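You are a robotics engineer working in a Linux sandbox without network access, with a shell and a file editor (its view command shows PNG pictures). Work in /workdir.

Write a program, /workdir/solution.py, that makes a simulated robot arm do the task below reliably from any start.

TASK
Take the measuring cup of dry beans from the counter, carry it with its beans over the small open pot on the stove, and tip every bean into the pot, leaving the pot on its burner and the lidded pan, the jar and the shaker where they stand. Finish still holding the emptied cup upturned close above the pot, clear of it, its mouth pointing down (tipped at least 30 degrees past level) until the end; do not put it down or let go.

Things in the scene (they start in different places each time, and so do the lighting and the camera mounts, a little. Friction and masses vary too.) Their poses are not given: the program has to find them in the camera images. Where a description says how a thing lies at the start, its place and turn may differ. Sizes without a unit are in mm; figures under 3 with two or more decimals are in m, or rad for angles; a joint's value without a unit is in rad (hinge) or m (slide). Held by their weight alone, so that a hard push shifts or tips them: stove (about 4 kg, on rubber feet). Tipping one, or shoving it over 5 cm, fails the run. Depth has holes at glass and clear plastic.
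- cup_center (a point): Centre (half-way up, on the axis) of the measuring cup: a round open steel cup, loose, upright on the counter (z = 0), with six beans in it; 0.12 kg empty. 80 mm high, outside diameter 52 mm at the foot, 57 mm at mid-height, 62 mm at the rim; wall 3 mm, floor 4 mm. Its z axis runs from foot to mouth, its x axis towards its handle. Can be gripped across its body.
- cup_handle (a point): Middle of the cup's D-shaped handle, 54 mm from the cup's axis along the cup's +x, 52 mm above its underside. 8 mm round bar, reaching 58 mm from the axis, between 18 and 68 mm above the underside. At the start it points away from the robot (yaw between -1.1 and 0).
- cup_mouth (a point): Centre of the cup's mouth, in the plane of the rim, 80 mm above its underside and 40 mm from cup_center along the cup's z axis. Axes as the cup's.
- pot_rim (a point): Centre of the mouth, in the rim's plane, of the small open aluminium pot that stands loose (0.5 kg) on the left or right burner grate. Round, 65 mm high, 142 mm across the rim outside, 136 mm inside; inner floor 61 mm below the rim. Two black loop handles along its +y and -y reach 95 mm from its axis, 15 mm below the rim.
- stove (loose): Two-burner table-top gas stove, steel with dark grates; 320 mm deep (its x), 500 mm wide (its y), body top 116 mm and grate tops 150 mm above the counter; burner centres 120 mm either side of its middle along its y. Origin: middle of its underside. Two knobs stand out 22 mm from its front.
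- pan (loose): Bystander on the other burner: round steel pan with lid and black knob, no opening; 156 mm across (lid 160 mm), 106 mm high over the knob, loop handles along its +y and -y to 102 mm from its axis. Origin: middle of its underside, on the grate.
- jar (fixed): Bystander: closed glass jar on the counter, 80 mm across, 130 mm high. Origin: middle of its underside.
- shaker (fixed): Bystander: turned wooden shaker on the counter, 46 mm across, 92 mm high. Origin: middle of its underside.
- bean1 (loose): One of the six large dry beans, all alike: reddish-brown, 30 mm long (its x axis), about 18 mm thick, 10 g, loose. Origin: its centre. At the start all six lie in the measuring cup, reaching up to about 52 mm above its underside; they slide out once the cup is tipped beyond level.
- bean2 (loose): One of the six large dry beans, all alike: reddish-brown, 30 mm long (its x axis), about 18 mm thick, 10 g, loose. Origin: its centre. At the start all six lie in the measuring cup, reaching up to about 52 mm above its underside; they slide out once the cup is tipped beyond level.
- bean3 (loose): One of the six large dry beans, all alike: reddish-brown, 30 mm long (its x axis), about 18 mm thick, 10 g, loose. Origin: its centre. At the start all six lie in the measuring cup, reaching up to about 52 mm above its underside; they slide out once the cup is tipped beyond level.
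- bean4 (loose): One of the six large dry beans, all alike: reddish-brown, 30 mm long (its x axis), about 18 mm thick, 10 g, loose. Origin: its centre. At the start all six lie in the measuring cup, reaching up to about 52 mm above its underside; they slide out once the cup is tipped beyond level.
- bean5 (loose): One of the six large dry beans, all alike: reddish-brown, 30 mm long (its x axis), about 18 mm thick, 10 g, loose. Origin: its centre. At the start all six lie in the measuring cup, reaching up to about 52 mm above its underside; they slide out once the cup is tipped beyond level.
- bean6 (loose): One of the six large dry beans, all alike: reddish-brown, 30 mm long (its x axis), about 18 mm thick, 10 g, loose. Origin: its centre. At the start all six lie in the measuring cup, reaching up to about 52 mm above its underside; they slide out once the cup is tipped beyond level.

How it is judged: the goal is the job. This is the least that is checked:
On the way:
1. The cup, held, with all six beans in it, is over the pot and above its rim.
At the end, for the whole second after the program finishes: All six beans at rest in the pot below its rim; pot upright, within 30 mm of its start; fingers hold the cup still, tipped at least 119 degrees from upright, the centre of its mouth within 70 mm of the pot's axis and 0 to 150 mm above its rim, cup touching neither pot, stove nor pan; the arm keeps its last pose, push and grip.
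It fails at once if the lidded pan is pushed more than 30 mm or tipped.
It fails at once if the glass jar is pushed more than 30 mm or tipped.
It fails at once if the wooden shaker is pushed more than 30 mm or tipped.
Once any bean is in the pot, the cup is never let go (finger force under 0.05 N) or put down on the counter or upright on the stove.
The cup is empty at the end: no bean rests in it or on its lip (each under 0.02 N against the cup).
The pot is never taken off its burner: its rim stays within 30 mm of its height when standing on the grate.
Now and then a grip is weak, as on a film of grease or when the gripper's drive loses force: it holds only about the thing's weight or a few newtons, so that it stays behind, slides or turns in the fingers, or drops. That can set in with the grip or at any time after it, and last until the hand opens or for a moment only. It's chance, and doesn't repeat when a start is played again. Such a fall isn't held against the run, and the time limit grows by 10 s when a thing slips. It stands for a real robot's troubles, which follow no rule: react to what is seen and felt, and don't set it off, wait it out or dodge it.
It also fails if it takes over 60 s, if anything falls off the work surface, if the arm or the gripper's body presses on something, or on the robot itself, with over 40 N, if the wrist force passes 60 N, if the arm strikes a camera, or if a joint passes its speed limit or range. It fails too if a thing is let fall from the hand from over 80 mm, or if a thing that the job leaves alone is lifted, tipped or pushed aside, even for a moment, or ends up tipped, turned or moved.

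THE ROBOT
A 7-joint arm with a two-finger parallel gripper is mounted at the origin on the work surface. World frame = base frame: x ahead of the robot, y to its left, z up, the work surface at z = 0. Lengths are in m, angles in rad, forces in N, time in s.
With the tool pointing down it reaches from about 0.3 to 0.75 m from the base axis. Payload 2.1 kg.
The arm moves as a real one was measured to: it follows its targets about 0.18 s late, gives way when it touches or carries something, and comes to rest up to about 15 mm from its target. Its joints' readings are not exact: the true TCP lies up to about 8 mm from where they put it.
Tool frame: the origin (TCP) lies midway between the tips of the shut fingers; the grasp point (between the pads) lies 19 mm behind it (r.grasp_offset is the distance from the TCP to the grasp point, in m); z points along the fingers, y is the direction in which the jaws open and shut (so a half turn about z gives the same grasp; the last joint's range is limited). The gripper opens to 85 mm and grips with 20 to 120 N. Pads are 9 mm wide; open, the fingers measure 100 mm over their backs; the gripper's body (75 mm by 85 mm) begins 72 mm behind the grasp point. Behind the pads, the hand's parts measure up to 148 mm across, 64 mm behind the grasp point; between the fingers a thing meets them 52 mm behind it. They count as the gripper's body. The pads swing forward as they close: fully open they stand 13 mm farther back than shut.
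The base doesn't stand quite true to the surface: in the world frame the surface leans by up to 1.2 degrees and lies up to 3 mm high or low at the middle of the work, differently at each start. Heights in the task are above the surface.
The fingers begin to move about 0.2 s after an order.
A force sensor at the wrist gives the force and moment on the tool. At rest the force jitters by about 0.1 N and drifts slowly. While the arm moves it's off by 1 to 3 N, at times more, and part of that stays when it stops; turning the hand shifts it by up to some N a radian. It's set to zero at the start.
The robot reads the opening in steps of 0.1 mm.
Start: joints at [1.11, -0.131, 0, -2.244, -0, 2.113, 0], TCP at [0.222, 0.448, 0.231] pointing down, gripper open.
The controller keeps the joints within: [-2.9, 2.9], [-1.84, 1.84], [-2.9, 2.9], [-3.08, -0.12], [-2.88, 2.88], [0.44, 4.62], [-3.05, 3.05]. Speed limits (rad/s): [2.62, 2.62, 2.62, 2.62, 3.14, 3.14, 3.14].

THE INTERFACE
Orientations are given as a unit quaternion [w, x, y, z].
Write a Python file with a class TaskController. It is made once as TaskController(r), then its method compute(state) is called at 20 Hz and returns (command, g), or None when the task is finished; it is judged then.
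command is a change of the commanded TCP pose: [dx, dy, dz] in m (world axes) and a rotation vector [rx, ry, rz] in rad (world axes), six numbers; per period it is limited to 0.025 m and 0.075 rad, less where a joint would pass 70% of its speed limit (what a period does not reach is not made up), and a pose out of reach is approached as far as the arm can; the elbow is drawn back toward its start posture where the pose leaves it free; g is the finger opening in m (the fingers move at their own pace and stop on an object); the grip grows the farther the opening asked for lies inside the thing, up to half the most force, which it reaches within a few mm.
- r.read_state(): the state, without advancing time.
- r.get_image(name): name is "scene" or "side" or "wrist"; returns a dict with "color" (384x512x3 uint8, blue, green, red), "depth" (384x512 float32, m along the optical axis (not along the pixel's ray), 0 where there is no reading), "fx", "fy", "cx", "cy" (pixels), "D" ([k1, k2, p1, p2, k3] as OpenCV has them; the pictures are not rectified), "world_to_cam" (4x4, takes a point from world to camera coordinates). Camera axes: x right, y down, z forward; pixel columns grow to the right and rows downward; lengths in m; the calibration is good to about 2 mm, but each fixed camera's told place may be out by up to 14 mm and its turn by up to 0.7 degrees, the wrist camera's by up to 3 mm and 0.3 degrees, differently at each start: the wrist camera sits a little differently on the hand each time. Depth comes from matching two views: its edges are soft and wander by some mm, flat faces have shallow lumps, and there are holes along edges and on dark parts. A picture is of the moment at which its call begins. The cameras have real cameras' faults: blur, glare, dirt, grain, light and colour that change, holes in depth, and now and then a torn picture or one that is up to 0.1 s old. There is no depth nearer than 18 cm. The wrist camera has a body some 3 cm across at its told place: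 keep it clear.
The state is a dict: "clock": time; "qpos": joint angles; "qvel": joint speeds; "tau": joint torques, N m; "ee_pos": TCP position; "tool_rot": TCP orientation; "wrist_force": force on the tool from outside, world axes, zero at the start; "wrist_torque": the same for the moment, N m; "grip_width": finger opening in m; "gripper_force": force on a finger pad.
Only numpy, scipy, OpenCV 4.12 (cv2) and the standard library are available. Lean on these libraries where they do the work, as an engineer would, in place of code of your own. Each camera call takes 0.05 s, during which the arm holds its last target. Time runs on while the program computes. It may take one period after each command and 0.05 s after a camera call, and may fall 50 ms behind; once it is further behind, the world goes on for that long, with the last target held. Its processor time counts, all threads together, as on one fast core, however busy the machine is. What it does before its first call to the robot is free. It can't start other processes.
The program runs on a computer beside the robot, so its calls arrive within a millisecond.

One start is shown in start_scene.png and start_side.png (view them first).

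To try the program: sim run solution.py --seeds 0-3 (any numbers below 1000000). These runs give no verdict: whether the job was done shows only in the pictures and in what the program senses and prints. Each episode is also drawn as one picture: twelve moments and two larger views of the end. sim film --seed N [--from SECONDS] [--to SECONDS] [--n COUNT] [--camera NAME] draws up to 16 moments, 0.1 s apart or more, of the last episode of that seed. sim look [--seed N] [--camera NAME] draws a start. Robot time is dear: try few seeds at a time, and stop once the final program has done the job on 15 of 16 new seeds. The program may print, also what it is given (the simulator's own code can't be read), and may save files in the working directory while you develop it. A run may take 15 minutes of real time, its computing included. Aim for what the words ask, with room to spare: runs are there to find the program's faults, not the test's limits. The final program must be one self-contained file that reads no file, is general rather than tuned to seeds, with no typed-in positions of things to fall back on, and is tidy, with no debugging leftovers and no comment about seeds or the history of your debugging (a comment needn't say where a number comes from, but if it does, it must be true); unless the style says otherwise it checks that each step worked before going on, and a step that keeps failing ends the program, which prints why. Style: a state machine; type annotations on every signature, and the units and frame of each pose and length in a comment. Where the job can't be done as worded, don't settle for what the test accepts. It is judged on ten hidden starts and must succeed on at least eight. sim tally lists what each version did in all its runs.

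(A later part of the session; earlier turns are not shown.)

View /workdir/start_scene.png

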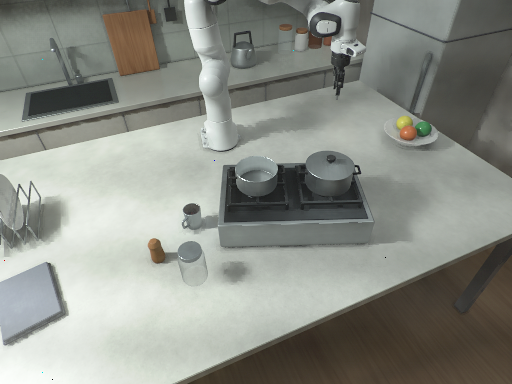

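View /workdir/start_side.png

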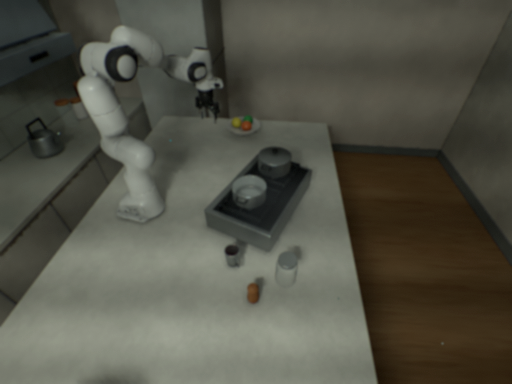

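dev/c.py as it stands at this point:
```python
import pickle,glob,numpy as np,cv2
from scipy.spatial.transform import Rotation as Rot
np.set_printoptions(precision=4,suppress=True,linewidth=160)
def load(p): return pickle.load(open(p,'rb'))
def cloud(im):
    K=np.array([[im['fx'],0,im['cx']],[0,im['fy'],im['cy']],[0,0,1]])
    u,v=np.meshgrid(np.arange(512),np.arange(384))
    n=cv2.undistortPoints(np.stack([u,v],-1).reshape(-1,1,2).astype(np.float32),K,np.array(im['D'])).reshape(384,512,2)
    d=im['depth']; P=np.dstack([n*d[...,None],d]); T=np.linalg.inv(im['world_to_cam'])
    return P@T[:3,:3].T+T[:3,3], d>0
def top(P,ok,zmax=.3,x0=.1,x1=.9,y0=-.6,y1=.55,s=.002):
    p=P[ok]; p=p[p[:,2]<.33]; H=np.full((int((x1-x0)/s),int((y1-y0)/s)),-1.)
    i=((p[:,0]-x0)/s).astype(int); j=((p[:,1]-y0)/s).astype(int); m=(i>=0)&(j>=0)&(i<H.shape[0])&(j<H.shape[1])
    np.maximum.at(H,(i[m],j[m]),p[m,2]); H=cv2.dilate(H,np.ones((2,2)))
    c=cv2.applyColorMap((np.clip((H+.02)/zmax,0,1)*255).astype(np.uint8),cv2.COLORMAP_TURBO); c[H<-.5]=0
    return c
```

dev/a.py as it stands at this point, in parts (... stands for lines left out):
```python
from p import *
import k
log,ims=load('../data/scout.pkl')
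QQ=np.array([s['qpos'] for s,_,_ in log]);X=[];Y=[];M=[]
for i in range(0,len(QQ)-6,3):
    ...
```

```bash
cd /workdir; cat > solution.py <<'E'
"""Pour the beans from the measuring cup into the pot.

The fixed cameras find cup and pot roughly, the wrist camera measures them. The cup is gripped
across its body, slanting from above, and carried upright. Over the pot the hand rolls half a turn
and then swings level, which tips the cup. Grasp and pour are each chosen by rehearsing candidates
on a model of the arm. While the cup is held, the fingers and the wrist camera watch for slips.

Units are m, rad, N and s. Frames:
  world  the robot's base frame.
  hand   the tool's axes, with the origin at the grasp point.
  cup    origin in the middle of the underside, z to the mouth, x the way the hand approached.
A "pose" is [x, y, z, yaw, pitch, roll]: the grasp point (m, world), the heading of the fingers and
their dip below level (rad, world), and the turn about them (rad, 0 with the camera underneath).
A "hold" is [pitch, height, ahead, aside]: the fingers' dip in the cup frame (rad), the grasp point's
height in it (m), and how far the cup's axis lies from the grasp point along the cup's x and y (m).
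"""
from __future__ import annotations

from collections import deque
from dataclasses import dataclass
from enum import Enum, auto
from itertools import product
from typing import Any, Callable, Generator

import cv2
import numpy as np
from scipy.ndimage import uniform_filter1d
from scipy.optimize import least_squares
from scipy.spatial import cKDTree
from scipy.spatial.transform import Rotation

Array = np.ndarray
Image = dict[str, Any]
Command = tuple[Array, float]  # TCP step (m and rad, world), finger opening (m)
Guard = Callable[[], bool]  # True stops a motion

# Things (m).
CUP_HEIGHT = 0.080
CUP_FOOT_RADIUS = 0.026
CUP_RIM_RADIUS = 0.031
CUP_WALL = 0.003
CUP_TAPER = (CUP_RIM_RADIUS - CUP_FOOT_RADIUS) / CUP_HEIGHT  # radius gained per height
HANDLE_REACH = 0.058  # from the cup's axis
HANDLE_SPAN = (0.018, 0.068)  # cup z
POT_RADIUS = 0.0695  # middle of the wall, at the rim
POT_REACH = 0.095  # over its handles
POT_HEIGHT = 0.065
POT_RIM_HEIGHT = 0.215  # above the counter

# Robot.
PERIOD = 0.05  # s
LAG = 0.18  # s, by which the arm follows its target
GRASP_TO_TCP = 0.0187  # m, hand z
WRIST_TO_GRASP = 0.2797  # m, hand z, from the last joint's frame
LINKS = (  # modified Denavit-Hartenberg: a (m), d (m), alpha (quarter turns)
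    (0, 0.333, 0), (0, 0, -1), (0, 0.316, 1), (0.0825, 0, 1), (-0.0825, 0.384, -1), (0, 0, 1), (0.088, 0, 1))
JOINT_LOW = np.array([-2.9, -1.84, -2.9, -3.08, -2.88, 0.44, -3.05])  # rad
JOINT_HIGH = np.array([2.9, 1.84, 2.9, -0.12, 2.88, 4.62, 3.05])  # rad
POSTURE_PULL = np.array([0, 0.03, 0.036, 0.03, 0.028, 0.035, 0])  # per period, back to the start posture
HAND_BALLS = np.array(  # x, y, z (m, hand) and radius (m) of balls that cover the open hand and its camera
    [[0, side * y, z, radius] for side in (-1, 1) for y, z, radius in (
        (0.046, 0.004, 0.006), (0.046, -0.012, 0.008), (0.050, -0.030, 0.014), (0.054, -0.048, 0.018),
        (0.054, -0.066, 0.021), (0.034, -0.088, 0.026), (0.010, -0.100, 0.040))]
    + [[0, 0, -0.135, 0.047], [0, 0, -0.175, 0.050], [0, 0, -0.225, 0.055], [0, 0, -0.280, 0.060],
       [-0.069, -0.008, -0.152, 0.030]])
FOREARM_RADIUS = 0.070  # m
BASE_RADIUS, BASE_HEIGHT = 0.095, 0.35  # m, the column of the arm's first links
PALM_ROW = 321  # the palm hides the wrist picture from this pixel row down
OPEN, SHUT = 0.085, 0.035  # m, finger openings asked for

# Perception.
WORK_LOW = np.array([0.15, -0.60, -0.06])  # m, world: the box that is searched
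WORK_HIGH = np.array([0.90, 0.60, 0.285])
RING_CELL = 0.004  # m
OBSTACLE_CELL = 0.006  # m

# Motion.
FAST, CARRYING, POURING, GENTLE = (0.40, 1.2), (0.28, 1.15), (0.15, 0.55), (0.09, 0.5)  # m/s, rad/s
TRAVEL_HEIGHT = 0.34  # m, of the grasp point above the counter: a held cup passes over the pan
STANDOFF = 0.085  # m, back along the fingers before the grasp
TEST_LIFT = 0.015  # m
POT_CLEARANCE = 0.020  # m, of cup and hand above the rim
MOUTH_LEAD = 0.010  # m, beyond the pot's axis, because the beans slide out towards the hand
ROLL_PITCH = np.radians(62)  # rad, the fingers' dip after the half turn
LOWEST_PITCH = np.radians(-30)  # rad
SPILL_TILT = np.radians(80)  # rad from upright: beyond this a bean may have left the cup
FINAL_TILT = np.radians(132)  # rad from upright
LEAST_TILT = np.radians(123)  # rad from upright
BUMP_FORCE = 15.0  # N
FIRM_GRIP = 25.0  # N
LAST_REGRASP = 42.0  # s, after this there is no time to put the cup back and start over
DEADLINE = 58.0  # s
SLIP_ALLOWANCE = 10.0  # s, added to the deadline by a slip
MAX_TRIES = 4


class Abort(Exception):
    """The job cannot go on; the message says why."""


# ---------------------------------------------------------------- geometry

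def orientation(pose: Array) -> Rotation:
    """Hand-to-world rotation of one pose or of an (n, 6) array of them."""
    return Rotation.from_euler("ZYZ", pose[..., 3:] + [0, np.pi / 2, np.pi])


def azimuth(point: Array) -> float:
    """Heading (rad, world) of a point (m, world) as seen from the base."""
    return float(np.arctan2(point[1], point[0]))


def heading(yaw: float | Array) -> Array:
    """Unit x, y vector(s) for the angle(s) yaw (rad)."""
    return np.stack([np.cos(yaw), np.sin(yaw)], axis=-1)


def wrap(angle: float | Array) -> float | Array:
    """The same angle (rad) within half a turn of zero."""
    return (angle + np.pi) % (2 * np.pi) - np.pi


def circle(radius: float, height: float, angles: Array) -> Array:
    """Points (m, cup) on a circle about the cup's axis."""
    return np.c_[radius * heading(angles), np.full(len(angles), height)]


def cup_to_hand(points: Array, holds: Array) -> Array:
    """Points (k, 3; m, cup) in the hand frame: (k, 3) for one hold, (n, k, 3) for n holds."""
    pitch, height, ahead, aside = (holds[..., i, None] for i in range(4))
    x, y, z = points[:, 0] + ahead, points[:, 1] + aside, points[:, 2] - height
    sin, cos = np.sin(pitch), np.cos(pitch)
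    return np.stack([x * sin + z * cos, -y, x * cos - z * sin], axis=-1)


def cup_hull(handle: float) -> Array:
    """Outermost points (m, cup) of the cup, whose handle points along the angle handle (rad, cup)."""
    angles = np.linspace(0, 2 * np.pi, 16, endpoint=False)
    tips = [circle(HANDLE_REACH, height, handle + np.array([-0.15, 0.15])) for height in HANDLE_SPAN]
    return np.vstack([circle(CUP_FOOT_RADIUS, 0, angles), circle(CUP_RIM_RADIUS, CUP_HEIGHT, angles), *tips])


def cup_tilt(turn: Rotation, hold: Array) -> float:
    """Angle (rad) between the held cup's axis and the world's z, for the hand-to-world rotation turn."""
    return float(np.arccos(np.clip(turn.apply([np.cos(hold[0]), 0, -np.sin(hold[0])])[2], -1, 1)))


def swing(start: Array, end: Array) -> Array:
    """Poses from start to end on an arc about the base."""
    share = np.linspace(0, 1, 8)
    poses = start + share[:, None] * (end - start)
    radius = np.interp(share, (0, 1), (np.hypot(*start[:2]), np.hypot(*end[:2])))
    poses[:, :2] = radius[:, None] * heading(np.interp(share, (0, 1), (azimuth(start), azimuth(end))))
    return poses


def schedule(way: Array, speed: tuple[float, float]) -> Array:
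    """One pose per period along the poses way, at most at speed (m/s, rad/s), with rounded corners."""
    step = np.abs(np.diff(way, axis=0))
    lasts = np.maximum(np.linalg.norm(step[:, :3], axis=1) / speed[0],
                       np.hypot(step[:, 3] + step[:, 5], step[:, 4]) / speed[1])
    times = np.r_[0, np.cumsum(lasts + 1e-6)]
    blend = 4  # periods on either side
    ticks = np.arange(1 - blend, np.ceil(times[-1] / PERIOD) + blend + 1) * PERIOD
    poses = np.stack([np.interp(ticks, times, column) for column in way.T], axis=1)
    return uniform_filter1d(poses, 2 * blend + 1, axis=0, mode="nearest")


# ---------------------------------------------------------------- perception

def camera_matrix(image: Image) -> Array:
    """The 3x3 intrinsics (pixels)."""
    return np.array([[image["fx"], 0, image["cx"]], [0, image["fy"], image["cy"]], [0, 0, 1]])


def camera_position(image: Image) -> Array:
    """Where the camera is (m, world)."""
    return np.linalg.inv(image["world_to_cam"])[:3, 3]


def depth_points(image: Image) -> Array:
    """The depth readings (n, 3; m, world) within the work box, less those smeared across edges."""
    depth, kernel = image["depth"], np.ones((3, 3), np.uint8)
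    spread = cv2.dilate(depth, kernel) - cv2.erode(np.where(depth > 0, depth, np.float32(99)), kernel)
    rows, columns = np.nonzero((depth > 0) & (depth < 2) & (spread < 0.05 * depth))
    if not len(rows):
        return np.empty((0, 3))
    pixels = np.c_[columns, rows].astype(np.float32)[:, None]
    rays = cv2.undistortPoints(pixels, camera_matrix(image), np.asarray(image["D"], float))[:, 0]
    to_world = np.linalg.inv(image["world_to_cam"])
    points = np.c_[rays, np.ones(len(rays))] * depth[rows, columns, None] @ to_world[:3, :3].T + to_world[:3, 3]
    return points[np.all((points > WORK_LOW) & (points < WORK_HIGH), axis=1)]


def level(points: Array) -> tuple[Array, Array] | None:
    """Fit the counter, z = plane . [x, y, 1] (m, world); gives the points with z above it, and plane."""
    low = points[points[:, 2] < 0.05][::7]
    if len(low) < 200:
        return None
    design = np.c_[low[:, :2], np.ones(len(low))]
    plane = np.array([0, 0, np.median(low[:, 2])])
    for tolerance in (0.02, 0.012, 0.007, 0.005):
        near = np.abs(low[:, 2] - design @ plane) < tolerance
        plane = np.linalg.lstsq(design[near], low[near, 2], rcond=None)[0]
    return np.c_[points[:, :2], points[:, 2] - points[:, :2] @ plane[:2] - plane[2]], plane


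def find_ring(points: Array, radius: float, height: float) -> Array | None:
    """x, y (m, world) of an open, free-standing rim of this radius and height (m) in levelled points."""
    edges = [np.arange(WORK_LOW[i], WORK_HIGH[i], RING_CELL) for i in range(2)]

    def cover(chosen: Array, inner: float, outer: float) -> Array:
        """Per cell, the share of the annulus inner..outer (m) about it that the chosen points fill."""
        filled = np.histogram2d(points[chosen, 0], points[chosen, 1], edges)[0] > 0
        half = int(outer / RING_CELL) + 1
        distance = np.hypot(*np.mgrid[-half:half + 1, -half:half + 1]) * RING_CELL
        annulus = (distance >= inner) & (distance <= outer)
        return cv2.filter2D(filled.astype(np.float32), -1, annulus / annulus.sum(), borderType=cv2.BORDER_CONSTANT)

    above = points[:, 2] - height
    band = (above > -0.022) & (above < 0.008)
    score = (cover(band, radius - 0.007, radius + 0.003) - cover(band, radius + 0.010, radius + 0.018)
             - cover(above > -0.012, 0, 0.55 * radius) - 2 * cover(above > 0.02, 0, radius + 0.005))
    i, j = np.unravel_index(score.argmax(), score.shape)
    return np.array([edges[0][i], edges[1][j]]) + RING_CELL / 2 if score[i, j] > 0.22 else None


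def fit_cup(points: Array, guess: Array, camera: Array) -> Array | None:
    """x, y (m, world) of the upright cup's axis, from its wall in levelled points taken from camera."""
    centre = guess
    for gate in (0.016, 0.006, 0.003):  # m, from the wall
        offset = points[:, :2] - centre
        outside = np.sum(offset * (camera[:2] - points[:, :2]), axis=1) > 0
        on_rim = points[:, 2] > CUP_HEIGHT - 0.003
        radius = CUP_FOOT_RADIUS + CUP_TAPER * points[:, 2] - CUP_WALL * np.where(on_rim, 0.5, ~outside)
        wall = ((np.abs(np.hypot(*offset.T) - radius) < gate) & (points[:, 2] < CUP_HEIGHT + 0.004)
                & (points[:, 2] > np.where(outside, 0.012, 0.056)))  # inside, beans hide the lower wall
        if wall.sum() < 150:
            return None
        centre = fit_circle(points[wall, :2], radius[wall], centre)
    return centre


def fit_circle(points: Array, radius: float | Array, guess: Array) -> Array:
    """Centre x, y (m) of the circle of known radius (m) through the x, y points."""
    return least_squares(lambda centre: np.hypot(*(points - centre).T) - radius, guess,
                         loss="cauchy", f_scale=0.002).x


def fit_pot(points: Array, guess: Array) -> Array | None:
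    """Centre of the pot's rim (m, world) from points (m, world) near the rough centre guess."""
    centre = guess
    for gate in (0.030, 0.010, 0.005):  # m, from the wall
        wall = points[(np.abs(np.hypot(*(points[:, :2] - centre[:2]).T) - POT_RADIUS) < gate)
                      & (points[:, 2] > centre[2] - 2 * gate)]
        if len(wall) < 150:
            return None
        top = np.percentile(wall[:, 2], 92)
        centre = np.r_[fit_circle(wall[wall[:, 2] > top - 0.010, :2], POT_RADIUS, centre[:2]), top]
    return centre


def find_handle(points: Array, centre: Array) -> float | None:
    """Heading (rad, world) of the handle of the cup at x, y centre (m, world), from levelled points."""
    offset = points[:, :2] - centre
    reach, height = np.hypot(*offset.T), points[:, 2]
    angles = np.arctan2(offset[:, 1], offset[:, 0])
    bar = angles[(reach > 0.039) & (reach < HANDLE_REACH + 0.003) & (height > 0.045) & (height < 0.073)]
    taller = angles[(reach < HANDLE_REACH + 0.008) & (height > CUP_HEIGHT + 0.01)]
    trials = np.radians(np.arange(0, 360, 3))
    votes = (np.sum(np.abs(wrap(bar - trials[:, None])) < 0.12, axis=1)
             * ~np.any(np.abs(wrap(taller - trials[:, None])) < 0.12, axis=1))
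    return float(wrap(trials[votes.argmax()])) if votes.max() >= 15 else None


@dataclass
class Overview:
    """What one fixed camera saw."""
    points: Array  # (n, 3) m: world x, y and height above the counter
    cup: Array  # x, y (m, world)
    pot: Array  # x, y (m, world)


class Obstacles:
    """Everything seen standing on the counter, as solid columns, and the robot's own base."""

    def __init__(self, points: Array, counter: float) -> None:
        """points: (n, 3) m, world x, y and height above the counter; counter: its world z (m)."""
        points = points[np.argsort(-points[:, 2])]
        cells = np.round(points[:, :2] / OBSTACLE_CELL).astype(int)
        _, first, count = np.unique(cells @ [1000, 1], return_index=True, return_counts=True)
        tops = points[first[count > 1] + 0]
        layers = [tops - [0, 0, drop] for drop in np.arange(0, WORK_HIGH[2], 0.012)]
        solid = np.vstack(layers)
        self.tree = cKDTree(solid[solid[:, 2] > 0] + [0, 0, counter], balanced_tree=False)
        self.counter = counter

    def distance(self, points: Array) -> Array:
        """From each of the points (..., 3; m, world) to the nearest obstacle (m), exact up to 0.11 m."""
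        things = self.tree.query(points, distance_upper_bound=0.11)[0]
        base = np.hypot(np.hypot(points[..., 0], points[..., 1]), np.maximum(points[..., 2] - BASE_HEIGHT, 0))
        return np.minimum(np.minimum(things, base - BASE_RADIUS), points[..., 2] - self.counter)


class HoldTracker:
    """Follows the cup in the hand by matching its outline to the edges in the wrist picture."""

    BINS = 8  # edge directions

    def __init__(self, image: Image, hand_to_camera: Array, hold: Array) -> None:
        """image shows the cup just gripped, at about hold; hand_to_camera is 4x4 (m)."""
        self.lens, self.hand_to_camera = image, hand_to_camera
        self.points, self.tangents = self._outline()
        near = self._grid(hold, np.radians(np.arange(-4, 5, 2)), np.arange(-4, 5, 2) * 1e-3,
                          np.arange(-6, 7, 2) * 1e-3, np.arange(-5, 6) * 1e-3)
        scores = self._edges(image)[self._lookup(near)].mean(axis=1)
        self.first, self.quality = near[scores.argmax()], float(scores.max())
        self.holds = self._grid(self.first, np.radians(np.arange(-36, 55, 3)), np.arange(-8, 31, 2) * 1e-3,
                                np.arange(-12, 13, 2) * 1e-3, np.zeros(1))
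        self.table = self._lookup(self.holds)
        self.current = self.proposed = int(np.abs(self.holds - self.first).sum(axis=1).argmin())

    @property
    def shift(self) -> Array:
        """How the hold has changed since the grip."""
        return self.holds[self.current] - self.first

    def update(self, image: Image) -> None:
        """Adopt a new hold once two pictures in a row clearly prefer it."""
        scores = self._edges(image)[self.table].mean(axis=1)
        best = int(scores.argmax())
        if scores[best] < scores[self.current] + 0.08:
            best = self.current
        elif self.proposed != self.current:
            self.current = best
        self.proposed = best

    def bean_share(self, image: Image) -> float:
        """Share of the cup's mouth that has the beans' reddish-brown colour."""
        rim = circle(CUP_RIM_RADIUS - 2 * CUP_WALL, CUP_HEIGHT, np.linspace(0, 2 * np.pi, 24))
        mouth = np.zeros(image["depth"].shape, np.uint8)
        cv2.fillConvexPoly(mouth, self._project(rim, self.holds[self.current]).astype(np.int32), 1)
        mouth[PALM_ROW:] = 0
        blue, green, red = cv2.blur(image["color"], (5, 5))[mouth > 0].T.astype(float)
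        return float(np.sum(red > 1.25 * np.maximum(blue, green) + 5) / max(len(red), 1))

    @staticmethod
    def _outline() -> tuple[Array, Array]:
        """Points (m, cup) on the edges the camera sees, and a short step (m, cup) along each edge."""
        near_side = np.pi + np.linspace(-1.2, 1.2, 14)
        arcs = np.vstack([circle(CUP_RIM_RADIUS - CUP_WALL, CUP_HEIGHT, np.linspace(0, 2 * np.pi, 24, endpoint=False)),
                          circle(CUP_RIM_RADIUS, CUP_HEIGHT, near_side[1::2]), circle(CUP_FOOT_RADIUS, 0, near_side)])
        flanks = np.vstack([circle(CUP_FOOT_RADIUS + CUP_TAPER * height, height, np.pi + np.array([-1.4, 1.4]))
                            for height in np.linspace(0.004, 0.028, 5)])
        along = np.vstack([np.cross([0, 0, 0.03], arcs), np.tile([0, 0, 0.001], (len(flanks), 1))])
        return np.vstack([arcs, flanks]), along

    @staticmethod
    def _grid(centre: Array, *offsets: Array) -> Array:
        """All holds made of centre plus one of each component's offsets."""
        return centre + np.stack(np.meshgrid(*offsets), axis=-1).reshape(-1, 4)

    def _project(self, points: Array, holds: Array) -> Array:
        """Pixel column and row of points (m, cup) under each hold."""
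        seen = cup_to_hand(points, holds) @ self.hand_to_camera[:3, :3].T + self.hand_to_camera[:3, 3]
        flat = seen[..., :2] / seen[..., 2:]
        square = flat[..., :1] ** 2 + flat[..., 1:] ** 2
        flat *= 1 + square * (self.lens["D"][0] + square * self.lens["D"][1])
        return flat * [self.lens["fx"], self.lens["fy"]] + [self.lens["cx"], self.lens["cy"]]

    def _lookup(self, holds: Array) -> Array:
        """For each hold and outline point, its index in the edge maps."""
        rows, columns = self.lens["depth"].shape
        pixels = self._project(self.points, holds)
        along = self._project(self.points + self.tangents, holds) - pixels
        direction = np.rint(np.arctan2(along[..., 0], -along[..., 1]) * self.BINS / np.pi).astype(int) % self.BINS
        pixels = np.clip(np.rint(pixels), 0, [columns - 1, rows - 1]).astype(int)
        return (direction * rows + pixels[..., 1]) * columns + pixels[..., 0]

    def _edges(self, image: Image) -> Array:
        """Flattened maps of edge strength (0 to 1), one per direction, from brightness and depth."""
        grey = cv2.GaussianBlur(cv2.cvtColor(image["color"], cv2.COLOR_BGR2GRAY).astype(np.float32), (0, 0), 1.2)
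        behind = cv2.medianBlur((image["depth"] > 0.215).astype(np.uint8), 5)  # farther than the held cup
        behind = cv2.GaussianBlur(behind.astype(np.float32) * 80, (0, 0), 1.5)
        slopes = [(cv2.Sobel(layer, -1, 1, 0, scale=1 / 8), cv2.Sobel(layer, -1, 0, 1, scale=1 / 8))
                  for layer in (grey, behind)]
        maps = np.empty((self.BINS, *grey.shape), np.float32)
        for k, (cos, sin) in enumerate(heading(np.arange(self.BINS) * np.pi / self.BINS).tolist()):
            strength = np.maximum(*(np.abs(dx * cos + dy * sin) - np.abs(dy * cos - dx * sin) for dx, dy in slopes))
            strength = np.maximum(strength, 0)
            maps[k] = strength / (strength + 4)
        maps[:, PALM_ROW:] = 0.25
        return maps.ravel()


# ---------------------------------------------------------------- planning

def joint_frames(joints: Array) -> Array:
    """Frames (n, 7, 4, 4; m, world) of the joints for n sets of joint angles (rad)."""
    frames, frame = [], np.eye(4)
    for angle, (a, d, quarters) in zip(joints.T, LINKS):
        cos, sin = np.cos(angle), np.sin(angle)
        cos_twist, sin_twist = 1 - abs(quarters), quarters
        link = np.zeros((len(angle), 4, 4))
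        link[:, 0, 0], link[:, 0, 1] = cos, -sin
        link[:, 1, 0], link[:, 1, 1], link[:, 1, 2] = sin * cos_twist, cos * cos_twist, -sin_twist
        link[:, 2, 0], link[:, 2, 1], link[:, 2, 2] = sin * sin_twist, cos * sin_twist, cos_twist
        link[:, :, 3] = a, -sin_twist * d, cos_twist * d, 1
        frame = frame @ link
        frames.append(frame)
    return np.stack(frames, axis=1)


def rehearse(paths: list[Array], joints: Array, posture: Array, obstacles: Obstacles) -> Array:
    """Run the arm's model from joints (rad) along each scheduled path and give each path a cost.

    The cost grows near obstacles and joint limits, and is infinite for a path that cannot be run.
    """
    stride = 2  # periods per model step
    count = max(len(path) for path in paths) + 2 * stride
    poses = np.stack([np.pad(path, ((0, count - len(path)), (0, 0)), mode="edge") for path in paths], axis=1)
    joints = np.tile(joints, (len(paths), 1))
    margin, clearance = np.full(len(paths), np.inf), np.full(len(paths), np.inf)  # rad, m
    miss = np.zeros(len(paths))  # m
    radii = np.r_[HAND_BALLS[:, 3], FOREARM_RADIUS, FOREARM_RADIUS]
    frames = joint_frames(joints)
    for index, pose in enumerate(poses[::stride]):
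        axes, origins, hand = frames[:, :, :3, 2], frames[:, :, :3, 3], frames[:, 6, :3, :3]
        point = origins[:, 6] + WRIST_TO_GRASP * axes[:, 6]
        jacobian = np.concatenate([np.cross(axes, point[:, None] - origins), axes], axis=2)  # transposed
        error = np.c_[pose[:, :3] - point, (orientation(pose) * Rotation.from_matrix(hand).inv()).as_rotvec()]
        pull = stride * POSTURE_PULL * (posture - joints)
        error -= np.einsum("nji,nj->ni", jacobian, pull)
        gram = jacobian.transpose(0, 2, 1) @ jacobian + 1e-4 * np.eye(6)
        joints = joints + pull + (jacobian @ np.linalg.solve(gram, error[..., None]))[..., 0]
        frames = joint_frames(joints)
        wrist, elbow = frames[:, 4, :3, 3], frames[:, 3, :3, 3]
        point = frames[:, 6, :3, 3] + WRIST_TO_GRASP * frames[:, 6, :3, 2]
        miss = np.maximum(miss, np.linalg.norm(pose[:, :3] - point, axis=1))
        margin = np.minimum(margin, np.minimum(joints - JOINT_LOW, JOINT_HIGH - joints).min(axis=1))
        if index % 2 == 0:
            balls = point[:, None] + HAND_BALLS[:, :3] @ frames[:, 6, :3, :3].transpose(0, 2, 1)
            balls = np.concatenate([balls, np.stack([wrist, 0.7 * wrist + 0.3 * elbow], axis=1)], axis=1)
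            clearance = np.minimum(clearance, (obstacles.distance(balls) - radii).min(axis=1))
    cost = 400 * np.maximum(0.025 - clearance, 0) + 15 * np.maximum(0.35 - margin, 0)
    return np.where((clearance > 0) & (margin > 0.03) & (miss < 0.02), cost, np.inf)


def grasp_pose(cup: Array, yaw: float, pitch: float) -> Array:
    """The pose that grips the cup standing at cup (m, world, its underside) as low as the palm allows."""
    height = np.interp(pitch, np.radians([50, 70]), [0.050, 0.053])  # m
    return np.r_[cup + [0, 0, height], yaw, pitch, 0]


def backed_off(pose: Array) -> Array:
    """The pose STANDOFF back along the fingers."""
    return pose - np.r_[orientation(pose).apply([0, 0, STANDOFF]), 0, 0, 0]


def at_height(pose: Array, z: float) -> Array:
    """The same pose at another world z (m)."""
    return np.r_[pose[:2], z, pose[3:]]


def approach_way(start: Array, grasp: Array) -> Array:
    """Poses from start, above the cup, to the stand-off of the grasp pose."""
    before = backed_off(grasp)
    return np.array([start, at_height(before, before[2] + 0.12), before])


def plan_grasp(start: Array, cup: Array, handle: float, joints: Array, posture: Array,
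               obstacles: Obstacles) -> Array | None:
    """The best grasp pose for the cup (m, world) whose handle points along handle (rad, world)."""
    handle_beyond = product(range(-54, 55, 12), (50, 60, 70))  # degrees off the handle, and of pitch
    handle_behind = product((150, 180, 210), (62, 72))
    grasps, paths, dislike = [], [], []
    for off, pitch in (*handle_beyond, *handle_behind):
        yaw = start[3] + wrap(handle + np.radians(off) - start[3])
        grasp = grasp_pose(cup, yaw, np.radians(pitch))
        grasps.append(grasp)
        paths.append(np.vstack([schedule(approach_way(start, grasp), FAST),
                                schedule(np.array([backed_off(grasp), grasp]), GENTLE),
                                schedule(np.array([grasp, at_height(grasp, cup[2] + TRAVEL_HEIGHT)]), CARRYING)]))
        dislike.append((pitch - 50) / 10 + min((off / 54) ** 2, 4))
    cost = rehearse(paths, joints, posture, obstacles) + dislike
    return grasps[cost.argmin()] if np.isfinite(cost.min()) else None


@dataclass
class Pour:
    """Poses that keep the cup's mouth over the pot, as low as cup and hand allow."""
    pot: Array  # centre of the rim (m, world)
    yaw: float  # heading of the fingers (rad, world)
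    roll: float  # the half turn (rad), one way or the other
    handle: float  # heading of the handle (rad, cup)

    def poses(self, hold: Array, pitch: Array, roll: Array) -> Array:
        """One pose for each pitch and roll (rad)."""
        poses = np.zeros((len(pitch), 6))
        poses[:, 3], poses[:, 4], poses[:, 5] = self.yaw, pitch, roll
        turn = orientation(poses).as_matrix()
        mouth = turn @ cup_to_hand(np.array([[0, 0, CUP_HEIGHT]]), hold)[0]
        poses[:, :2] = self.pot[:2] + MOUTH_LEAD * heading(self.yaw) - mouth[:, :2]
        hull = cup_to_hand(cup_hull(self.handle), hold)
        balls = np.vstack([HAND_BALLS, np.c_[hull, np.zeros(len(hull))]])
        centres = balls[:, :3] @ turn.transpose(0, 2, 1)
        beside = np.linalg.norm(centres[..., :2] + (poses[:, None, :2] - self.pot[:2]), axis=2) - balls[:, 3] - POT_REACH
        floor = self.pot[2] - np.clip(beside, 0, POT_HEIGHT)  # slopes from the rim down to the grate
        poses[:, 2] = (floor + POT_CLEARANCE + balls[:, 3] - centres[..., 2]).max(axis=1)
        return poses

    def carry_way(self, start: Array, hold: Array, z: float) -> Array:
        """From start up to the world z (m) and round to above the pot, with the cup upright."""
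        above = at_height(self.poses(hold, hold[:1], np.zeros(1))[0], z)
        return np.vstack([start, swing(at_height(start, z), above)])

    def roll_way(self, start: Array, hold: Array) -> Array:
        """From start through the half turn, which leaves the cup short of spilling."""
        poses = self.poses(hold, np.linspace(start[4], ROLL_PITCH, 13), np.linspace(0, self.roll, 13))[1:]
        poses[:, 2] = np.maximum(poses[:, 2], np.linspace(start[2], poses[-1, 2], 13)[1:])
        return np.vstack([start, poses])

    def tip_way(self, start: Array, hold: Array, tilt: float) -> Array:
        """From start, after the half turn, until the cup is tilt (rad) from upright."""
        pitch = max(np.pi - hold[0] - tilt, LOWEST_PITCH)
        return np.vstack([start, self.poses(hold, np.linspace(start[4], pitch, 12), np.full(12, self.roll))])


def plan_pour(start: Array, hold: Array, handle: float, pot: Array, z: float, joints: Array, posture: Array,
              obstacles: Obstacles) -> Pour | None:
    """The best pour into the pot (m, world), carrying the cup from the pose start at the world z (m)."""
    pours, paths, dislike = [], [], []
    for off in (-80, -65, -50, -35, -20, 20, 35, 50, 65, 80):  # degrees off the line from the base to the pot
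        pour = Pour(pot, azimuth(pot) + np.radians(off), np.sign(off) * np.pi, handle)
        carry = pour.carry_way(start, hold, z)
        roll = pour.roll_way(carry[-1], hold)
        pours.append(pour)
        paths.append(np.vstack([schedule(carry, CARRYING), schedule(roll, CARRYING),
                                schedule(pour.tip_way(roll[-1], hold, FINAL_TILT + 0.15), POURING)]))
        dislike.append(0.5 * abs(pour.yaw - start[3]) + (abs(off) - 45) ** 2 / 1000)
    cost = rehearse(paths, joints, posture, obstacles) + dislike
    return pours[cost.argmin()] if np.isfinite(cost.min()) else None


# ---------------------------------------------------------------- the state machine

class Step(Enum):
    SURVEY = auto()
    MEASURE_POT = auto()
    MEASURE_CUP = auto()
    APPROACH = auto()
    GRIP = auto()
    LIFT = auto()
    CARRY = auto()
    ROLL = auto()
    TIP = auto()
    CHECK_POUR = auto()
    SHAKE = auto()
    PUT_BACK = auto()
    RELEASE = auto()
    DONE = auto()


Motion = Generator[Command, None, bool]  # yields one command per period; True if it ran to its end
Action = Generator[Command, None, Step]  # yields one command per period; gives the next step


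class TaskController:
    """Each step is a method of the same name that acts, checks the result and names the next step."""

    def __init__(self, r: Any) -> None:
        self.robot = r
        self.state: dict[str, Any] = r.read_state()
        self.posture = np.array(self.state["qpos"])  # rad, the start posture
        turn = self._hand_turn()
        self.pose = np.r_[self._hand_point(), azimuth(turn.apply([1, 0, 0])), np.pi / 2, 0]  # the pose wanted now
        self.asked = (np.array(self.state["ee_pos"]), turn)  # TCP (m, world) and rotation last asked for
        self.history: deque[tuple[float, Array]] = deque([(-1.0, self.pose)], maxlen=12)  # time (s), pose
        self.opening = OPEN  # m
        self.deadline = DEADLINE  # s
        self.failures: dict[str, int] = {}

        self.overviews: list[Overview] = []
        self.pot: Array | None = None  # centre of the rim (m, world), by the wrist camera
        self.cup = np.zeros(3)  # middle of the standing cup's underside (m, world)
        self.handle = 0.0  # heading of its handle (rad, world)
        self.grasp = np.zeros(6)  # pose
        self.first_hold = np.zeros(4)
        self.first_width = 0.0  # m, finger opening on the cup just gripped
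        self.tracker: HoldTracker | None = None
        self.last_look = 0.0  # s
        self.trail: list[Array] = []  # poses since the grip
        self.pour: Pour | None = None
        self.tilt_goal = FINAL_TILT  # rad
        self.pouring = False  # set once a bean may have left the cup
        self.program = self._run()

    def compute(self, state: dict[str, Any]) -> Command | None:
        """The command for this period, or None at the end."""
        self.state = state
        try:
            if state["clock"] > self.deadline:
                raise Abort("out of time")
            return next(self.program, None)
        except Abort as reason:
            print(f"stopped: {reason}")
            return None

    def _run(self) -> Generator[Command, None, None]:
        step = Step.SURVEY
        while step is not Step.DONE:
            step = yield from getattr(self, f"_{step.name.lower()}")()

    def _retry(self, reason: str, step: Step) -> Step:
        """Count a failure and go on with step, unless it has happened too often."""
        self.failures[reason] = self.failures.get(reason, 0) + 1
        if self.failures[reason] >= MAX_TRIES:
            raise Abort(f"{reason}, {MAX_TRIES} times")
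        print(f"{self.state['clock']:.1f} s: {reason}; going to {step.name}")
        return step

    # ------------------------------------------------------------ steps

    def _survey(self) -> Action:
        """Find cup and pot with the fixed cameras."""
        yield self._track(self.pose)
        self.overviews = []
        for name in ("scene", "side"):
            points = self._points(name, 2)[0]
            from_hand = points - self.state["ee_pos"]
            levelled = level(points[(np.hypot(*from_hand[:, :2].T) > 0.15) | (from_hand[:, 2] < -0.04)])
            if levelled is None:
                continue
            points = levelled[0][levelled[0][:, 2] > 0.02]
            cup = find_ring(points, CUP_RIM_RADIUS - CUP_WALL / 2, CUP_HEIGHT)
            pot = find_ring(points, POT_RADIUS, POT_RIM_HEIGHT)
            if cup is not None and pot is not None:
                self.overviews.append(Overview(points, cup, pot))
        if not self.overviews:
            return self._retry("no upright cup and open pot in view", Step.SURVEY)
        first = self.overviews[0]  # the other camera counts only if it agrees
        self.overviews = [view for view in self.overviews
                          if max(np.hypot(*(view.cup - first.cup)), np.hypot(*(view.pot - first.pot))) < 0.05]
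        return Step.MEASURE_POT if self.pot is None else Step.MEASURE_CUP

    def _measure_pot(self) -> Action:
        """Measure the pot's rim with the wrist camera."""
        rough = np.r_[np.mean([view.pot for view in self.overviews], axis=0), POT_RIM_HEIGHT]
        yield from self._travel(np.r_[rough[:2], TRAVEL_HEIGHT + 0.02, azimuth(rough), np.radians(75), 0])
        self.pot = fit_pot(self._points("wrist", 2)[0], rough)
        if self.pot is None or abs(self.pot[2] - POT_RIM_HEIGHT) > 0.025:
            self.pot = None
            return self._retry("the wrist camera did not find the pot", Step.SURVEY)
        return Step.MEASURE_CUP

    def _measure_cup(self) -> Action:
        """Measure the cup, its handle and its surroundings from above, and choose the grasp."""
        rough = np.mean([view.cup for view in self.overviews], axis=0)
        yaw = azimuth(rough)
        yield from self._travel(np.r_[rough + 0.01 * heading(yaw), TRAVEL_HEIGHT - 0.03, yaw, np.radians(85), 0])
        points = self._locate_cup(rough, 0.05)
        handle = None if points is None else find_handle(points, self.cup[:2])
        if handle is None:
            return self._retry("the wrist camera did not find the cup and its handle", Step.SURVEY)
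        self.handle = handle
        others = [points[(np.hypot(*(points[:, :2] - self.cup[:2]).T) > HANDLE_REACH + 0.012)
                         | (points[:, 2] > CUP_HEIGHT + 0.01)]]
        for view in self.overviews:  # their depth is too smeared to trust close round the cup
            far = np.hypot(*(view.points[:, :2] - view.cup).T) > 0.15
            others.append(view.points[far] + np.r_[self.cup[:2] - view.cup, 0])
        grasp = plan_grasp(self.pose, self.cup, handle, self.state["qpos"], self.posture,
                           Obstacles(np.vstack(others), self.cup[2]))
        if grasp is None:
            return self._retry("no grasp is clear and within reach", Step.SURVEY)
        self.grasp = grasp
        return Step.APPROACH

    def _approach(self) -> Action:
        """Measure the cup once more from close by and slide the fingers round it."""
        if not (yield from self._move(approach_way(self.pose, self.grasp), FAST, self._bump_guard(BUMP_FORCE))):
            return self._retry("bumped into something near the cup", Step.RELEASE)
        yield from self._settle(0.003)
        if self._locate_cup(self.cup[:2], 0.025) is None:
            return self._retry("lost sight of the cup", Step.RELEASE)
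        self.grasp = grasp_pose(self.cup, *self.grasp[3:5])
        way = np.array([self.pose, backed_off(self.grasp), self.grasp])
        if not (yield from self._move(way, GENTLE, self._bump_guard(BUMP_FORCE / 2))):
            return self._retry("bumped into something near the cup", Step.RELEASE)
        if not (yield from self._settle(0.002)) and np.linalg.norm(self._hand_point() - self.grasp[:3]) > 0.006:
            return self._retry("did not reach the grasp", Step.RELEASE)
        return Step.GRIP

    def _grip(self) -> Action:
        """Close the fingers and note how the cup sits in them."""
        self.opening = SHUT
        yield from self._wait(0.7)
        self.first_width = self.state["grip_width"]
        if not 0.048 < self.first_width < 0.068 or self.state["gripper_force"] < FIRM_GRIP:
            return self._retry("no firm grip on the cup's body", Step.RELEASE)
        point, turn = self._hand_point(), self._hand_turn()
        self.first_hold = np.array([np.arcsin(-turn.apply([0, 0, 1])[2]), point[2] - self.cup[2],
                                    (self.cup - point)[:2] @ heading(self.grasp[3]), 0])
        hand_to_world = np.eye(4)
        hand_to_world[:3, :3], hand_to_world[:3, 3] = turn.as_matrix(), point
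        image = self.robot.get_image("wrist")
        self.tracker = HoldTracker(image, image["world_to_cam"] @ hand_to_world, self.first_hold)
        self.trail = [self.pose]
        return Step.LIFT

    def _lift(self) -> Action:
        """Lift a little and see that the cup came along."""
        way = np.array([self.pose, at_height(self.pose, self.pose[2] + TEST_LIFT)])
        if (yield from self._move(way, GENTLE, self._slipping)) and (yield from self._wait(0.15, self._slipping)):
            self._look_at_hold()
            self._look_at_hold()
        return self._after_slip() if self._slipping() else Step.CARRY

    def _carry(self) -> Action:
        """Choose the pour and carry the cup upright to above the pot."""
        others = np.vstack([view.points[(np.hypot(*(view.points[:, :2] - view.pot).T) > POT_REACH + 0.02)
                                        & (view.points[:, 2] > CUP_HEIGHT + 0.02)
                                        & (np.hypot(*(view.points[:, :2] - view.cup).T) > 0.15)]
                            + np.r_[self.pot[:2] - view.pot, 0] for view in self.overviews])
        counter = self.pot[2] - POT_RIM_HEIGHT
        z = max(counter, self.cup[2]) + TRAVEL_HEIGHT
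        self.pour = plan_pour(self.pose, self._hold(), self.handle - self.grasp[3], self.pot, z,
                              self.state["qpos"], self.posture, Obstacles(others, counter))
        if self.pour is None:
            return self._retry("no pour is clear and within reach", Step.PUT_BACK)
        if not (yield from self._move(self.pour.carry_way(self.pose, self._hold(), z), CARRYING, self._slipping)):
            return self._after_slip()
        return Step.ROLL

    def _roll(self) -> Action:
        """Roll the hand half a turn over the pot."""
        if not (yield from self._move(self.pour.roll_way(self.pose, self._hold()), CARRYING, self._slipping)):
            return self._after_slip()
        if not (yield from self._settle(0.008, self._slipping)):
            return self._after_slip() if self._slipping() else self._retry("did not reach the pot", Step.PUT_BACK)
        return Step.TIP

    def _tip(self) -> Action:
        """Swing the hand level so that the beans slide out; start afresh whenever the cup shifts."""
        hold = self._hold()

        def shifted() -> bool:
            self.pouring |= cup_tilt(self._hand_turn(), self._hold()) > SPILL_TILT
            return self._slipping() or not np.array_equal(hold, self._hold())

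        way = self.pour.tip_way(self.pose, hold, self.tilt_goal)
        if (yield from self._move(way, POURING, shifted)) and (yield from self._wait(0.7, shifted)):
            return Step.CHECK_POUR
        return self._after_slip() if self._slipping() else Step.TIP

    def _check_pour(self) -> Action:
        """See that the cup is still held, upturned over the pot, and empty."""
        yield from self._wait(0.3)
        hold = self._hold()
        beans = min(self.tracker.bean_share(self._look_at_hold()) for _ in range(2))
        if self._slipping():
            return self._after_slip()
        if not np.array_equal(hold, self._hold()):
            return Step.TIP
        if beans > 0.04:
            return self._retry("beans are left in the cup", Step.SHAKE)
        turn = self._hand_turn()
        tilt = cup_tilt(turn, hold)
        mouth = self._hand_point() + turn.apply(cup_to_hand(np.array([[0, 0, CUP_HEIGHT]]), hold)[0]) - self.pot
        if tilt < LEAST_TILT or np.hypot(*mouth[:2]) > 0.04 or not 0.02 < mouth[2] < 0.14:
            return self._retry("the cup is not upturned close above the pot", Step.TIP)
        print(f"done: cup tipped {np.degrees(tilt):.0f} degrees, its mouth {mouth[2] * 1e3:.0f} mm above the rim "
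              f"and {np.hypot(*mouth[:2]) * 1e3:.0f} mm off the pot's axis, no bean seen in it")
        return Step.DONE

    def _shake(self) -> Action:
        """Jog the cup up and down, and have it tipped further."""
        low, high = self.pose, at_height(self.pose, self.pose[2] + 0.012)
        for pose in 3 * (3 * [high] + 3 * [low]):
            yield self._track(pose)
        self.tilt_goal = FINAL_TILT + 0.15
        return Step.TIP

    def _put_back(self) -> Action:
        """Retrace the way and stand the cup where it stood."""
        def dropped() -> bool:
            self._watch_hold()
            return self._dropped()

        hover = self.grasp[2] + 0.04  # m, world: room for a cup that has slid down in the fingers
        way = [self.pose] + [pose for pose in self.trail[::-1] if pose[2] > hover]
        if len(way) > 1:
            yield from self._move(np.array(way + [at_height(self.grasp, hover)]), CARRYING, dropped)
        if not self._dropped():
            hull = cup_to_hand(cup_hull(self.handle - self.grasp[3]), self._hold())
            z = self.cup[2] - orientation(self.grasp).apply(hull)[:, 2].min()
            down = at_height(self.grasp, max(z - 0.002, self.grasp[2] - 0.002))
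            landed = self._bump_guard(BUMP_FORCE / 2)
            if (yield from self._move(np.array([self.pose, down]), GENTLE, landed)):
                yield from self._wait(0.3, landed)
        return Step.RELEASE

    def _release(self) -> Action:
        """Open the hand and draw it back and up, out of the fixed cameras' way."""
        self.opening = OPEN
        yield from self._wait(0.55)
        way = [self.pose]
        if self.pose[2] < self.cup[2] + CUP_HEIGHT + 0.03:
            way.append(backed_off(self.pose))
        way.append(at_height(way[-1], max(way[-1][2], TRAVEL_HEIGHT)))
        yield from self._move(np.array(way), CARRYING)
        yield from self._wait(LAG)
        return Step.SURVEY

    # ------------------------------------------------------------ sensing

    def _hand_turn(self) -> Rotation:
        """Measured hand-to-world rotation."""
        return Rotation.from_quat(np.roll(self.state["tool_rot"], -1))

    def _hand_point(self) -> Array:
        """Measured grasp point (m, world)."""
        return self.state["ee_pos"] - self._hand_turn().apply([0, 0, GRASP_TO_TCP])

    def _points(self, camera: str, count: int) -> tuple[Array, Array]:
        """The points (m, world) of count pictures, and the camera's position (m, world)."""
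        images = [self.robot.get_image(camera) for _ in range(count)]
        return np.vstack([depth_points(image) for image in images]), camera_position(images[-1])

    def _locate_cup(self, rough: Array, reach: float) -> Array | None:
        """Update self.cup by the wrist camera, within reach (m) of x, y rough; gives the levelled points."""
        points, camera = self._points("wrist", 2)
        levelled = level(points)
        if levelled is None:
            return None
        points, plane = levelled[0][levelled[0][:, 2] > 0.012], levelled[1]
        near = points[np.hypot(*(points[:, :2] - rough).T) < reach + CUP_RIM_RADIUS]
        ring = find_ring(near, CUP_RIM_RADIUS - CUP_WALL / 2, CUP_HEIGHT)
        centre = fit_cup(near, rough if ring is None else ring, camera)
        if centre is None:
            return None
        self.cup = np.r_[centre, plane @ np.r_[centre, 1]]
        return points

    def _bump_guard(self, limit: float) -> Guard:
        """A guard that trips when the wrist force has changed by limit (N) from what it is now."""
        before = np.array(self.state["wrist_force"])
        return lambda: bool(np.linalg.norm(self.state["wrist_force"] - before) > limit)

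    def _hold(self) -> Array:
        """The present hold."""
        return self.first_hold + self.tracker.shift

    def _look_at_hold(self) -> Image:
        """Take a wrist picture and update the hold from it."""
        image = self.robot.get_image("wrist")
        self.tracker.update(image)
        self.last_look = self.state["clock"]
        return image

    def _watch_hold(self) -> None:
        """Update the hold a few times a second."""
        if self.state["clock"] - self.last_look > 0.32:
            self._look_at_hold()

    def _dropped(self) -> bool:
        return bool(self.state["grip_width"] < SHUT + 0.005)

    def _slipping(self) -> bool:
        """Whether the cup is gone, or the grip has given way while there is still a way back."""
        if self._dropped():
            return True
        self._watch_hold()
        if self.pouring or self.state["clock"] > LAST_REGRASP:
            return False
        shift = self.tracker.shift
        return bool(self.state["gripper_force"] < FIRM_GRIP or abs(self.state["grip_width"] - self.first_width) > 0.0015
                    or abs(shift[0]) > np.radians(10) or np.hypot(*shift[1:3]) > 0.007)

    def _after_slip(self) -> Step:
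        """The step that follows a slip."""
        if self.pouring:
            raise Abort("the cup fell while pouring")
        self.deadline = DEADLINE + SLIP_ALLOWANCE
        return self._retry("the cup slipped", Step.RELEASE if self._dropped() else Step.PUT_BACK)

    # ------------------------------------------------------------ moving

    def _track(self, pose: Array, gain: float = 0.1) -> Command:
        """The command that goes on to pose and takes out the share gain of the arm's sag and drift."""
        now = self.state["clock"]
        times, poses = zip(*self.history)
        due = np.array([np.interp(now - LAG, times, column) for column in np.transpose(poses)])
        due_turn, turn = orientation(due), orientation(pose)
        error = np.r_[due[:3] + due_turn.apply([0, 0, GRASP_TO_TCP]) - self.state["ee_pos"],
                      (due_turn * self._hand_turn().inv()).as_rotvec()]
        tcp = pose[:3] + turn.apply([0, 0, GRASP_TO_TCP])
        step = np.r_[tcp - self.asked[0], (turn * self.asked[1].inv()).as_rotvec()]
        self.pose, self.asked = pose, (tcp, turn)
        self.history.append((now, pose))
        return step + gain * error, self.opening

    def _move(self, way: Array, speed: tuple[float, float], guard: Guard | None = None) -> Motion:
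        """Follow the poses way, which begin with the present one."""
        for pose in schedule(way, speed):
            if guard is not None and guard():
                return False
            self.trail.append(pose)
            yield self._track(pose)
        return True

    def _travel(self, goal: Array) -> Motion:
        """Take the empty hand over everything to the pose goal and let it come to rest."""
        z = max(self.pose[2], goal[2], TRAVEL_HEIGHT)
        way = np.vstack([self.pose, swing(at_height(self.pose, z), at_height(goal, z)), goal])
        if not (yield from self._move(way, FAST, self._bump_guard(BUMP_FORCE))):
            raise Abort("bumped into something while travelling")
        return (yield from self._settle(0.01))

    def _settle(self, tolerance: float, guard: Guard | None = None) -> Motion:
        """Wait, for 1.5 s at most, until the grasp point rests within tolerance (m) of the pose."""
        for _ in range(round(1.5 / PERIOD)):
            if guard is not None and guard():
                return False
            before = self._hand_point()
            yield self._track(self.pose)
            point = self._hand_point()
            askew = (orientation(self.pose) * self._hand_turn().inv()).magnitude()
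            if (np.linalg.norm(point - self.pose[:3]) < tolerance and askew < 8 * tolerance
                    and np.linalg.norm(point - before) < 0.012 * PERIOD):
                return True
        return False

    def _wait(self, seconds: float, guard: Guard | None = None) -> Motion:
        """Hold the last target."""
        for _ in range(round(seconds / PERIOD)):
            if guard is not None and guard():
                return False
            yield self._track(self.pose, gain=0)
        return True
E
sed -i 's/tops = points\[first\[count > 1\] + 0\]/tops = points[first[count > 1]]/' solution.py
cd dev; cat > a.py <<'E'
import sys,time; sys.path.insert(0,'..')
from c import *
import solution as S
log,ims=load('../data/scout.pkl')
t=time.time();print(S.fit_pot(S.depth_points(ims[0][2]),np.array([.616,.346,.215])),time.time()-t)
for i in(2,4):
    p,pl=S.level(S.depth_points(ims[i][2]));p=p[p[:,2]>.012];r=S.find_ring(p,.0295,.08);c=S.fit_cup(p,r,S.camera_position(ims[i][2]));print(r,c,S.find_handle(p,c))
_,s,im=ims[7];R=Rot.from_quat(s['tool_rot'],scalar_first=True);T=np.eye(4);T[:3,:3]=R.as_matrix();T[:3,3]=s['ee_pos']-R.apply([0,0,.0187])
h=np.array([np.radians(60),T[2,3]-.003,(c-T[:2,3])@S.heading(-1.4),0]);t=time.time()
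tr=S.HoldTracker(im,im['world_to_cam']@T,h);print(h,tr.first,tr.quality,time.time()-t)
o=[]
for _,s,im in ims[7:38]:
    t=time.time();tr.update(im);t=time.time()-t;sc=tr._edges(im)[tr.table].mean(1);b=sc.argmax()
    print(round(s['clock'],1),(tr.holds[b]-tr.first)*[57.3,1e3,1e3,1e3],sc[b].round(2),sc[tr.current].round(2),tr.shift*[57.3,1e3,1e3,1e3],round(tr.bean_share(im),2),round(t,3))
    v=im['color'].copy()
    for u in tr._project(tr.points,tr.holds[b]): cv2.circle(v,tuple(np.rint(u).astype(int)),1,(0,200,0),-1)
    o.append(v[140:350,150:350])
cv2.imwrite('../m.png',np.vstack([np.hstack(o[i*10:i*10+10]) for i in range(3)]))
E
python3 a.py
```

View /workdir/m.png

```text
[0.6277 0.3399 0.226 ] 0.055968523025512695
[ 0.316 -0.318] [ 0.3149 -0.3192] -0.6283185307179586
[ 0.32  -0.314] [ 0.3203 -0.3136] -0.5235987755982983
[1.0472 0.0601 0.0142 0.    ] [1.0472 0.0621 0.0202 0.002 ] 0.645513653755188 0.1073150634765625
10.8 [0. 2. 4. 0.] 0.65 0.65 [0. 0. 0. 0.] 0.11 0.009
11.3 [0. 2. 4. 0.] 0.74 0.69 [0. 0. 0. 0.] 0.12 0.01
11.9 [0. 2. 4. 0.] 0.76 0.72 [0. 0. 0. 0.] 0.13 0.007
12.4 [0. 2. 4. 0.] 0.75 0.68 [0. 0. 0. 0.] 0.12 0.008
12.6 [0. 2. 4. 0.] 0.77 0.71 [0. 0. 0. 0.] 0.13 0.008
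13.1 [0. 2. 4. 0.] 0.78 0.75 [0. 0. 0. 0.] 0.14 0.008
13.6 [0. 2. 4. 0.] 0.77 0.72 [0. 0. 0. 0.] 0.14 0.009
14.2 [0. 2. 4. 0.] 0.7 0.66 [0. 0. 0. 0.] 0.12 0.008
14.7 [0. 2. 4. 0.] 0.59 0.57 [0. 0. 0. 0.] 0.12 0.008
15.2 [0. 2. 4. 0.] 0.58 0.52 [0. 0. 0. 0.] 0.1 0.009
15.8 [0. 2. 4. 0.] 0.57 0.57 [0. 0. 0. 0.] 0.1 0.008
16.4 [0. 2. 4. 0.] 0.57 0.54 [0. 0. 0. 0.] 0.06 0.008
17.0 [0. 2. 4. 0.] 0.58 0.54 [0. 0. 0. 0.] 0.03 0.008
17.6 [0. 2. 4. 0.] 0.46 0.43 [0. 0. 0. 0.] 0.06 0.008
18.1 [3.0002 0.     0.     0.    ] 0.55 0.54 [0. 0. 0. 0.] 0.01 0.008
18.6 [3.0002 0.     0.     0.    ] 0.6 0.53 [0. 0. 0. 0.] 0.0 0.008
19.2 [ 0.  6. 10.  0.] 0.5 0.37 [0. 0. 0. 0.] 0.02 0.008
19.6 [3.0002 2.     4.     0.    ] 0.53 0.53 [3.0002 2.     4.     0.    ] 0.03 0.008
19.9 [ 3.0002 -2.      0.      0.    ] 0.54 0.53 [3.0002 2.     4.     0.    ] 0.03 0.007
20.2 [-3.0002  6.     10.      0.    ] 0.51 0.5 [3.0002 2.     4.     0.    ] 0.02 0.008
20.6 [3.0002 2.     4.     0.    ] 0.56 0.56 [3.0002 2.     4.     0.    ] 0.05 0.008
20.9 [3.0002 0.     2.     0.    ] 0.56 0.53 [3.0002 2.     4.     0.    ] 0.05 0.008
21.3 [0. 0. 0. 0.] 0.51 0.4 [3.0002 2.     4.     0.    ] 0.02 0.008
21.6 [0. 0. 2. 0.] 0.64 0.64 [0. 0. 2. 0.] 0.0 0.008
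22.0 [9.0007 4.     4.     0.    ] 0.6 0.18 [0. 0. 2. 0.] 0.32 0.008
22.4 [15.0011  2.      2.      0.    ] 0.58 0.58 [15.0011  2.      2.      0.    ] 0.09 0.008
22.7 [15.0011  2.      2.      0.    ] 0.55 0.55 [15.0011  2.      2.      0.    ] 0.0 0.007
23.1 [15.0011  2.      2.      0.    ] 0.56 0.56 [15.0011  2.      2.      0.    ] 0.0 0.008
23.4 [15.0011  2.      2.      0.    ] 0.59 0.59 [15.0011  2.      2.      0.    ] 0.0 0.008
23.8 [15.0011  2.      2.      0.    ] 0.59 0.59 [15.0011  2.      2.      0.    ] 0.0 0.008
23.9 [15.0011  2.      2.      0.    ] 0.59 0.59 [15.0011  2.      2.      0.    ] 0.0 0.008
```

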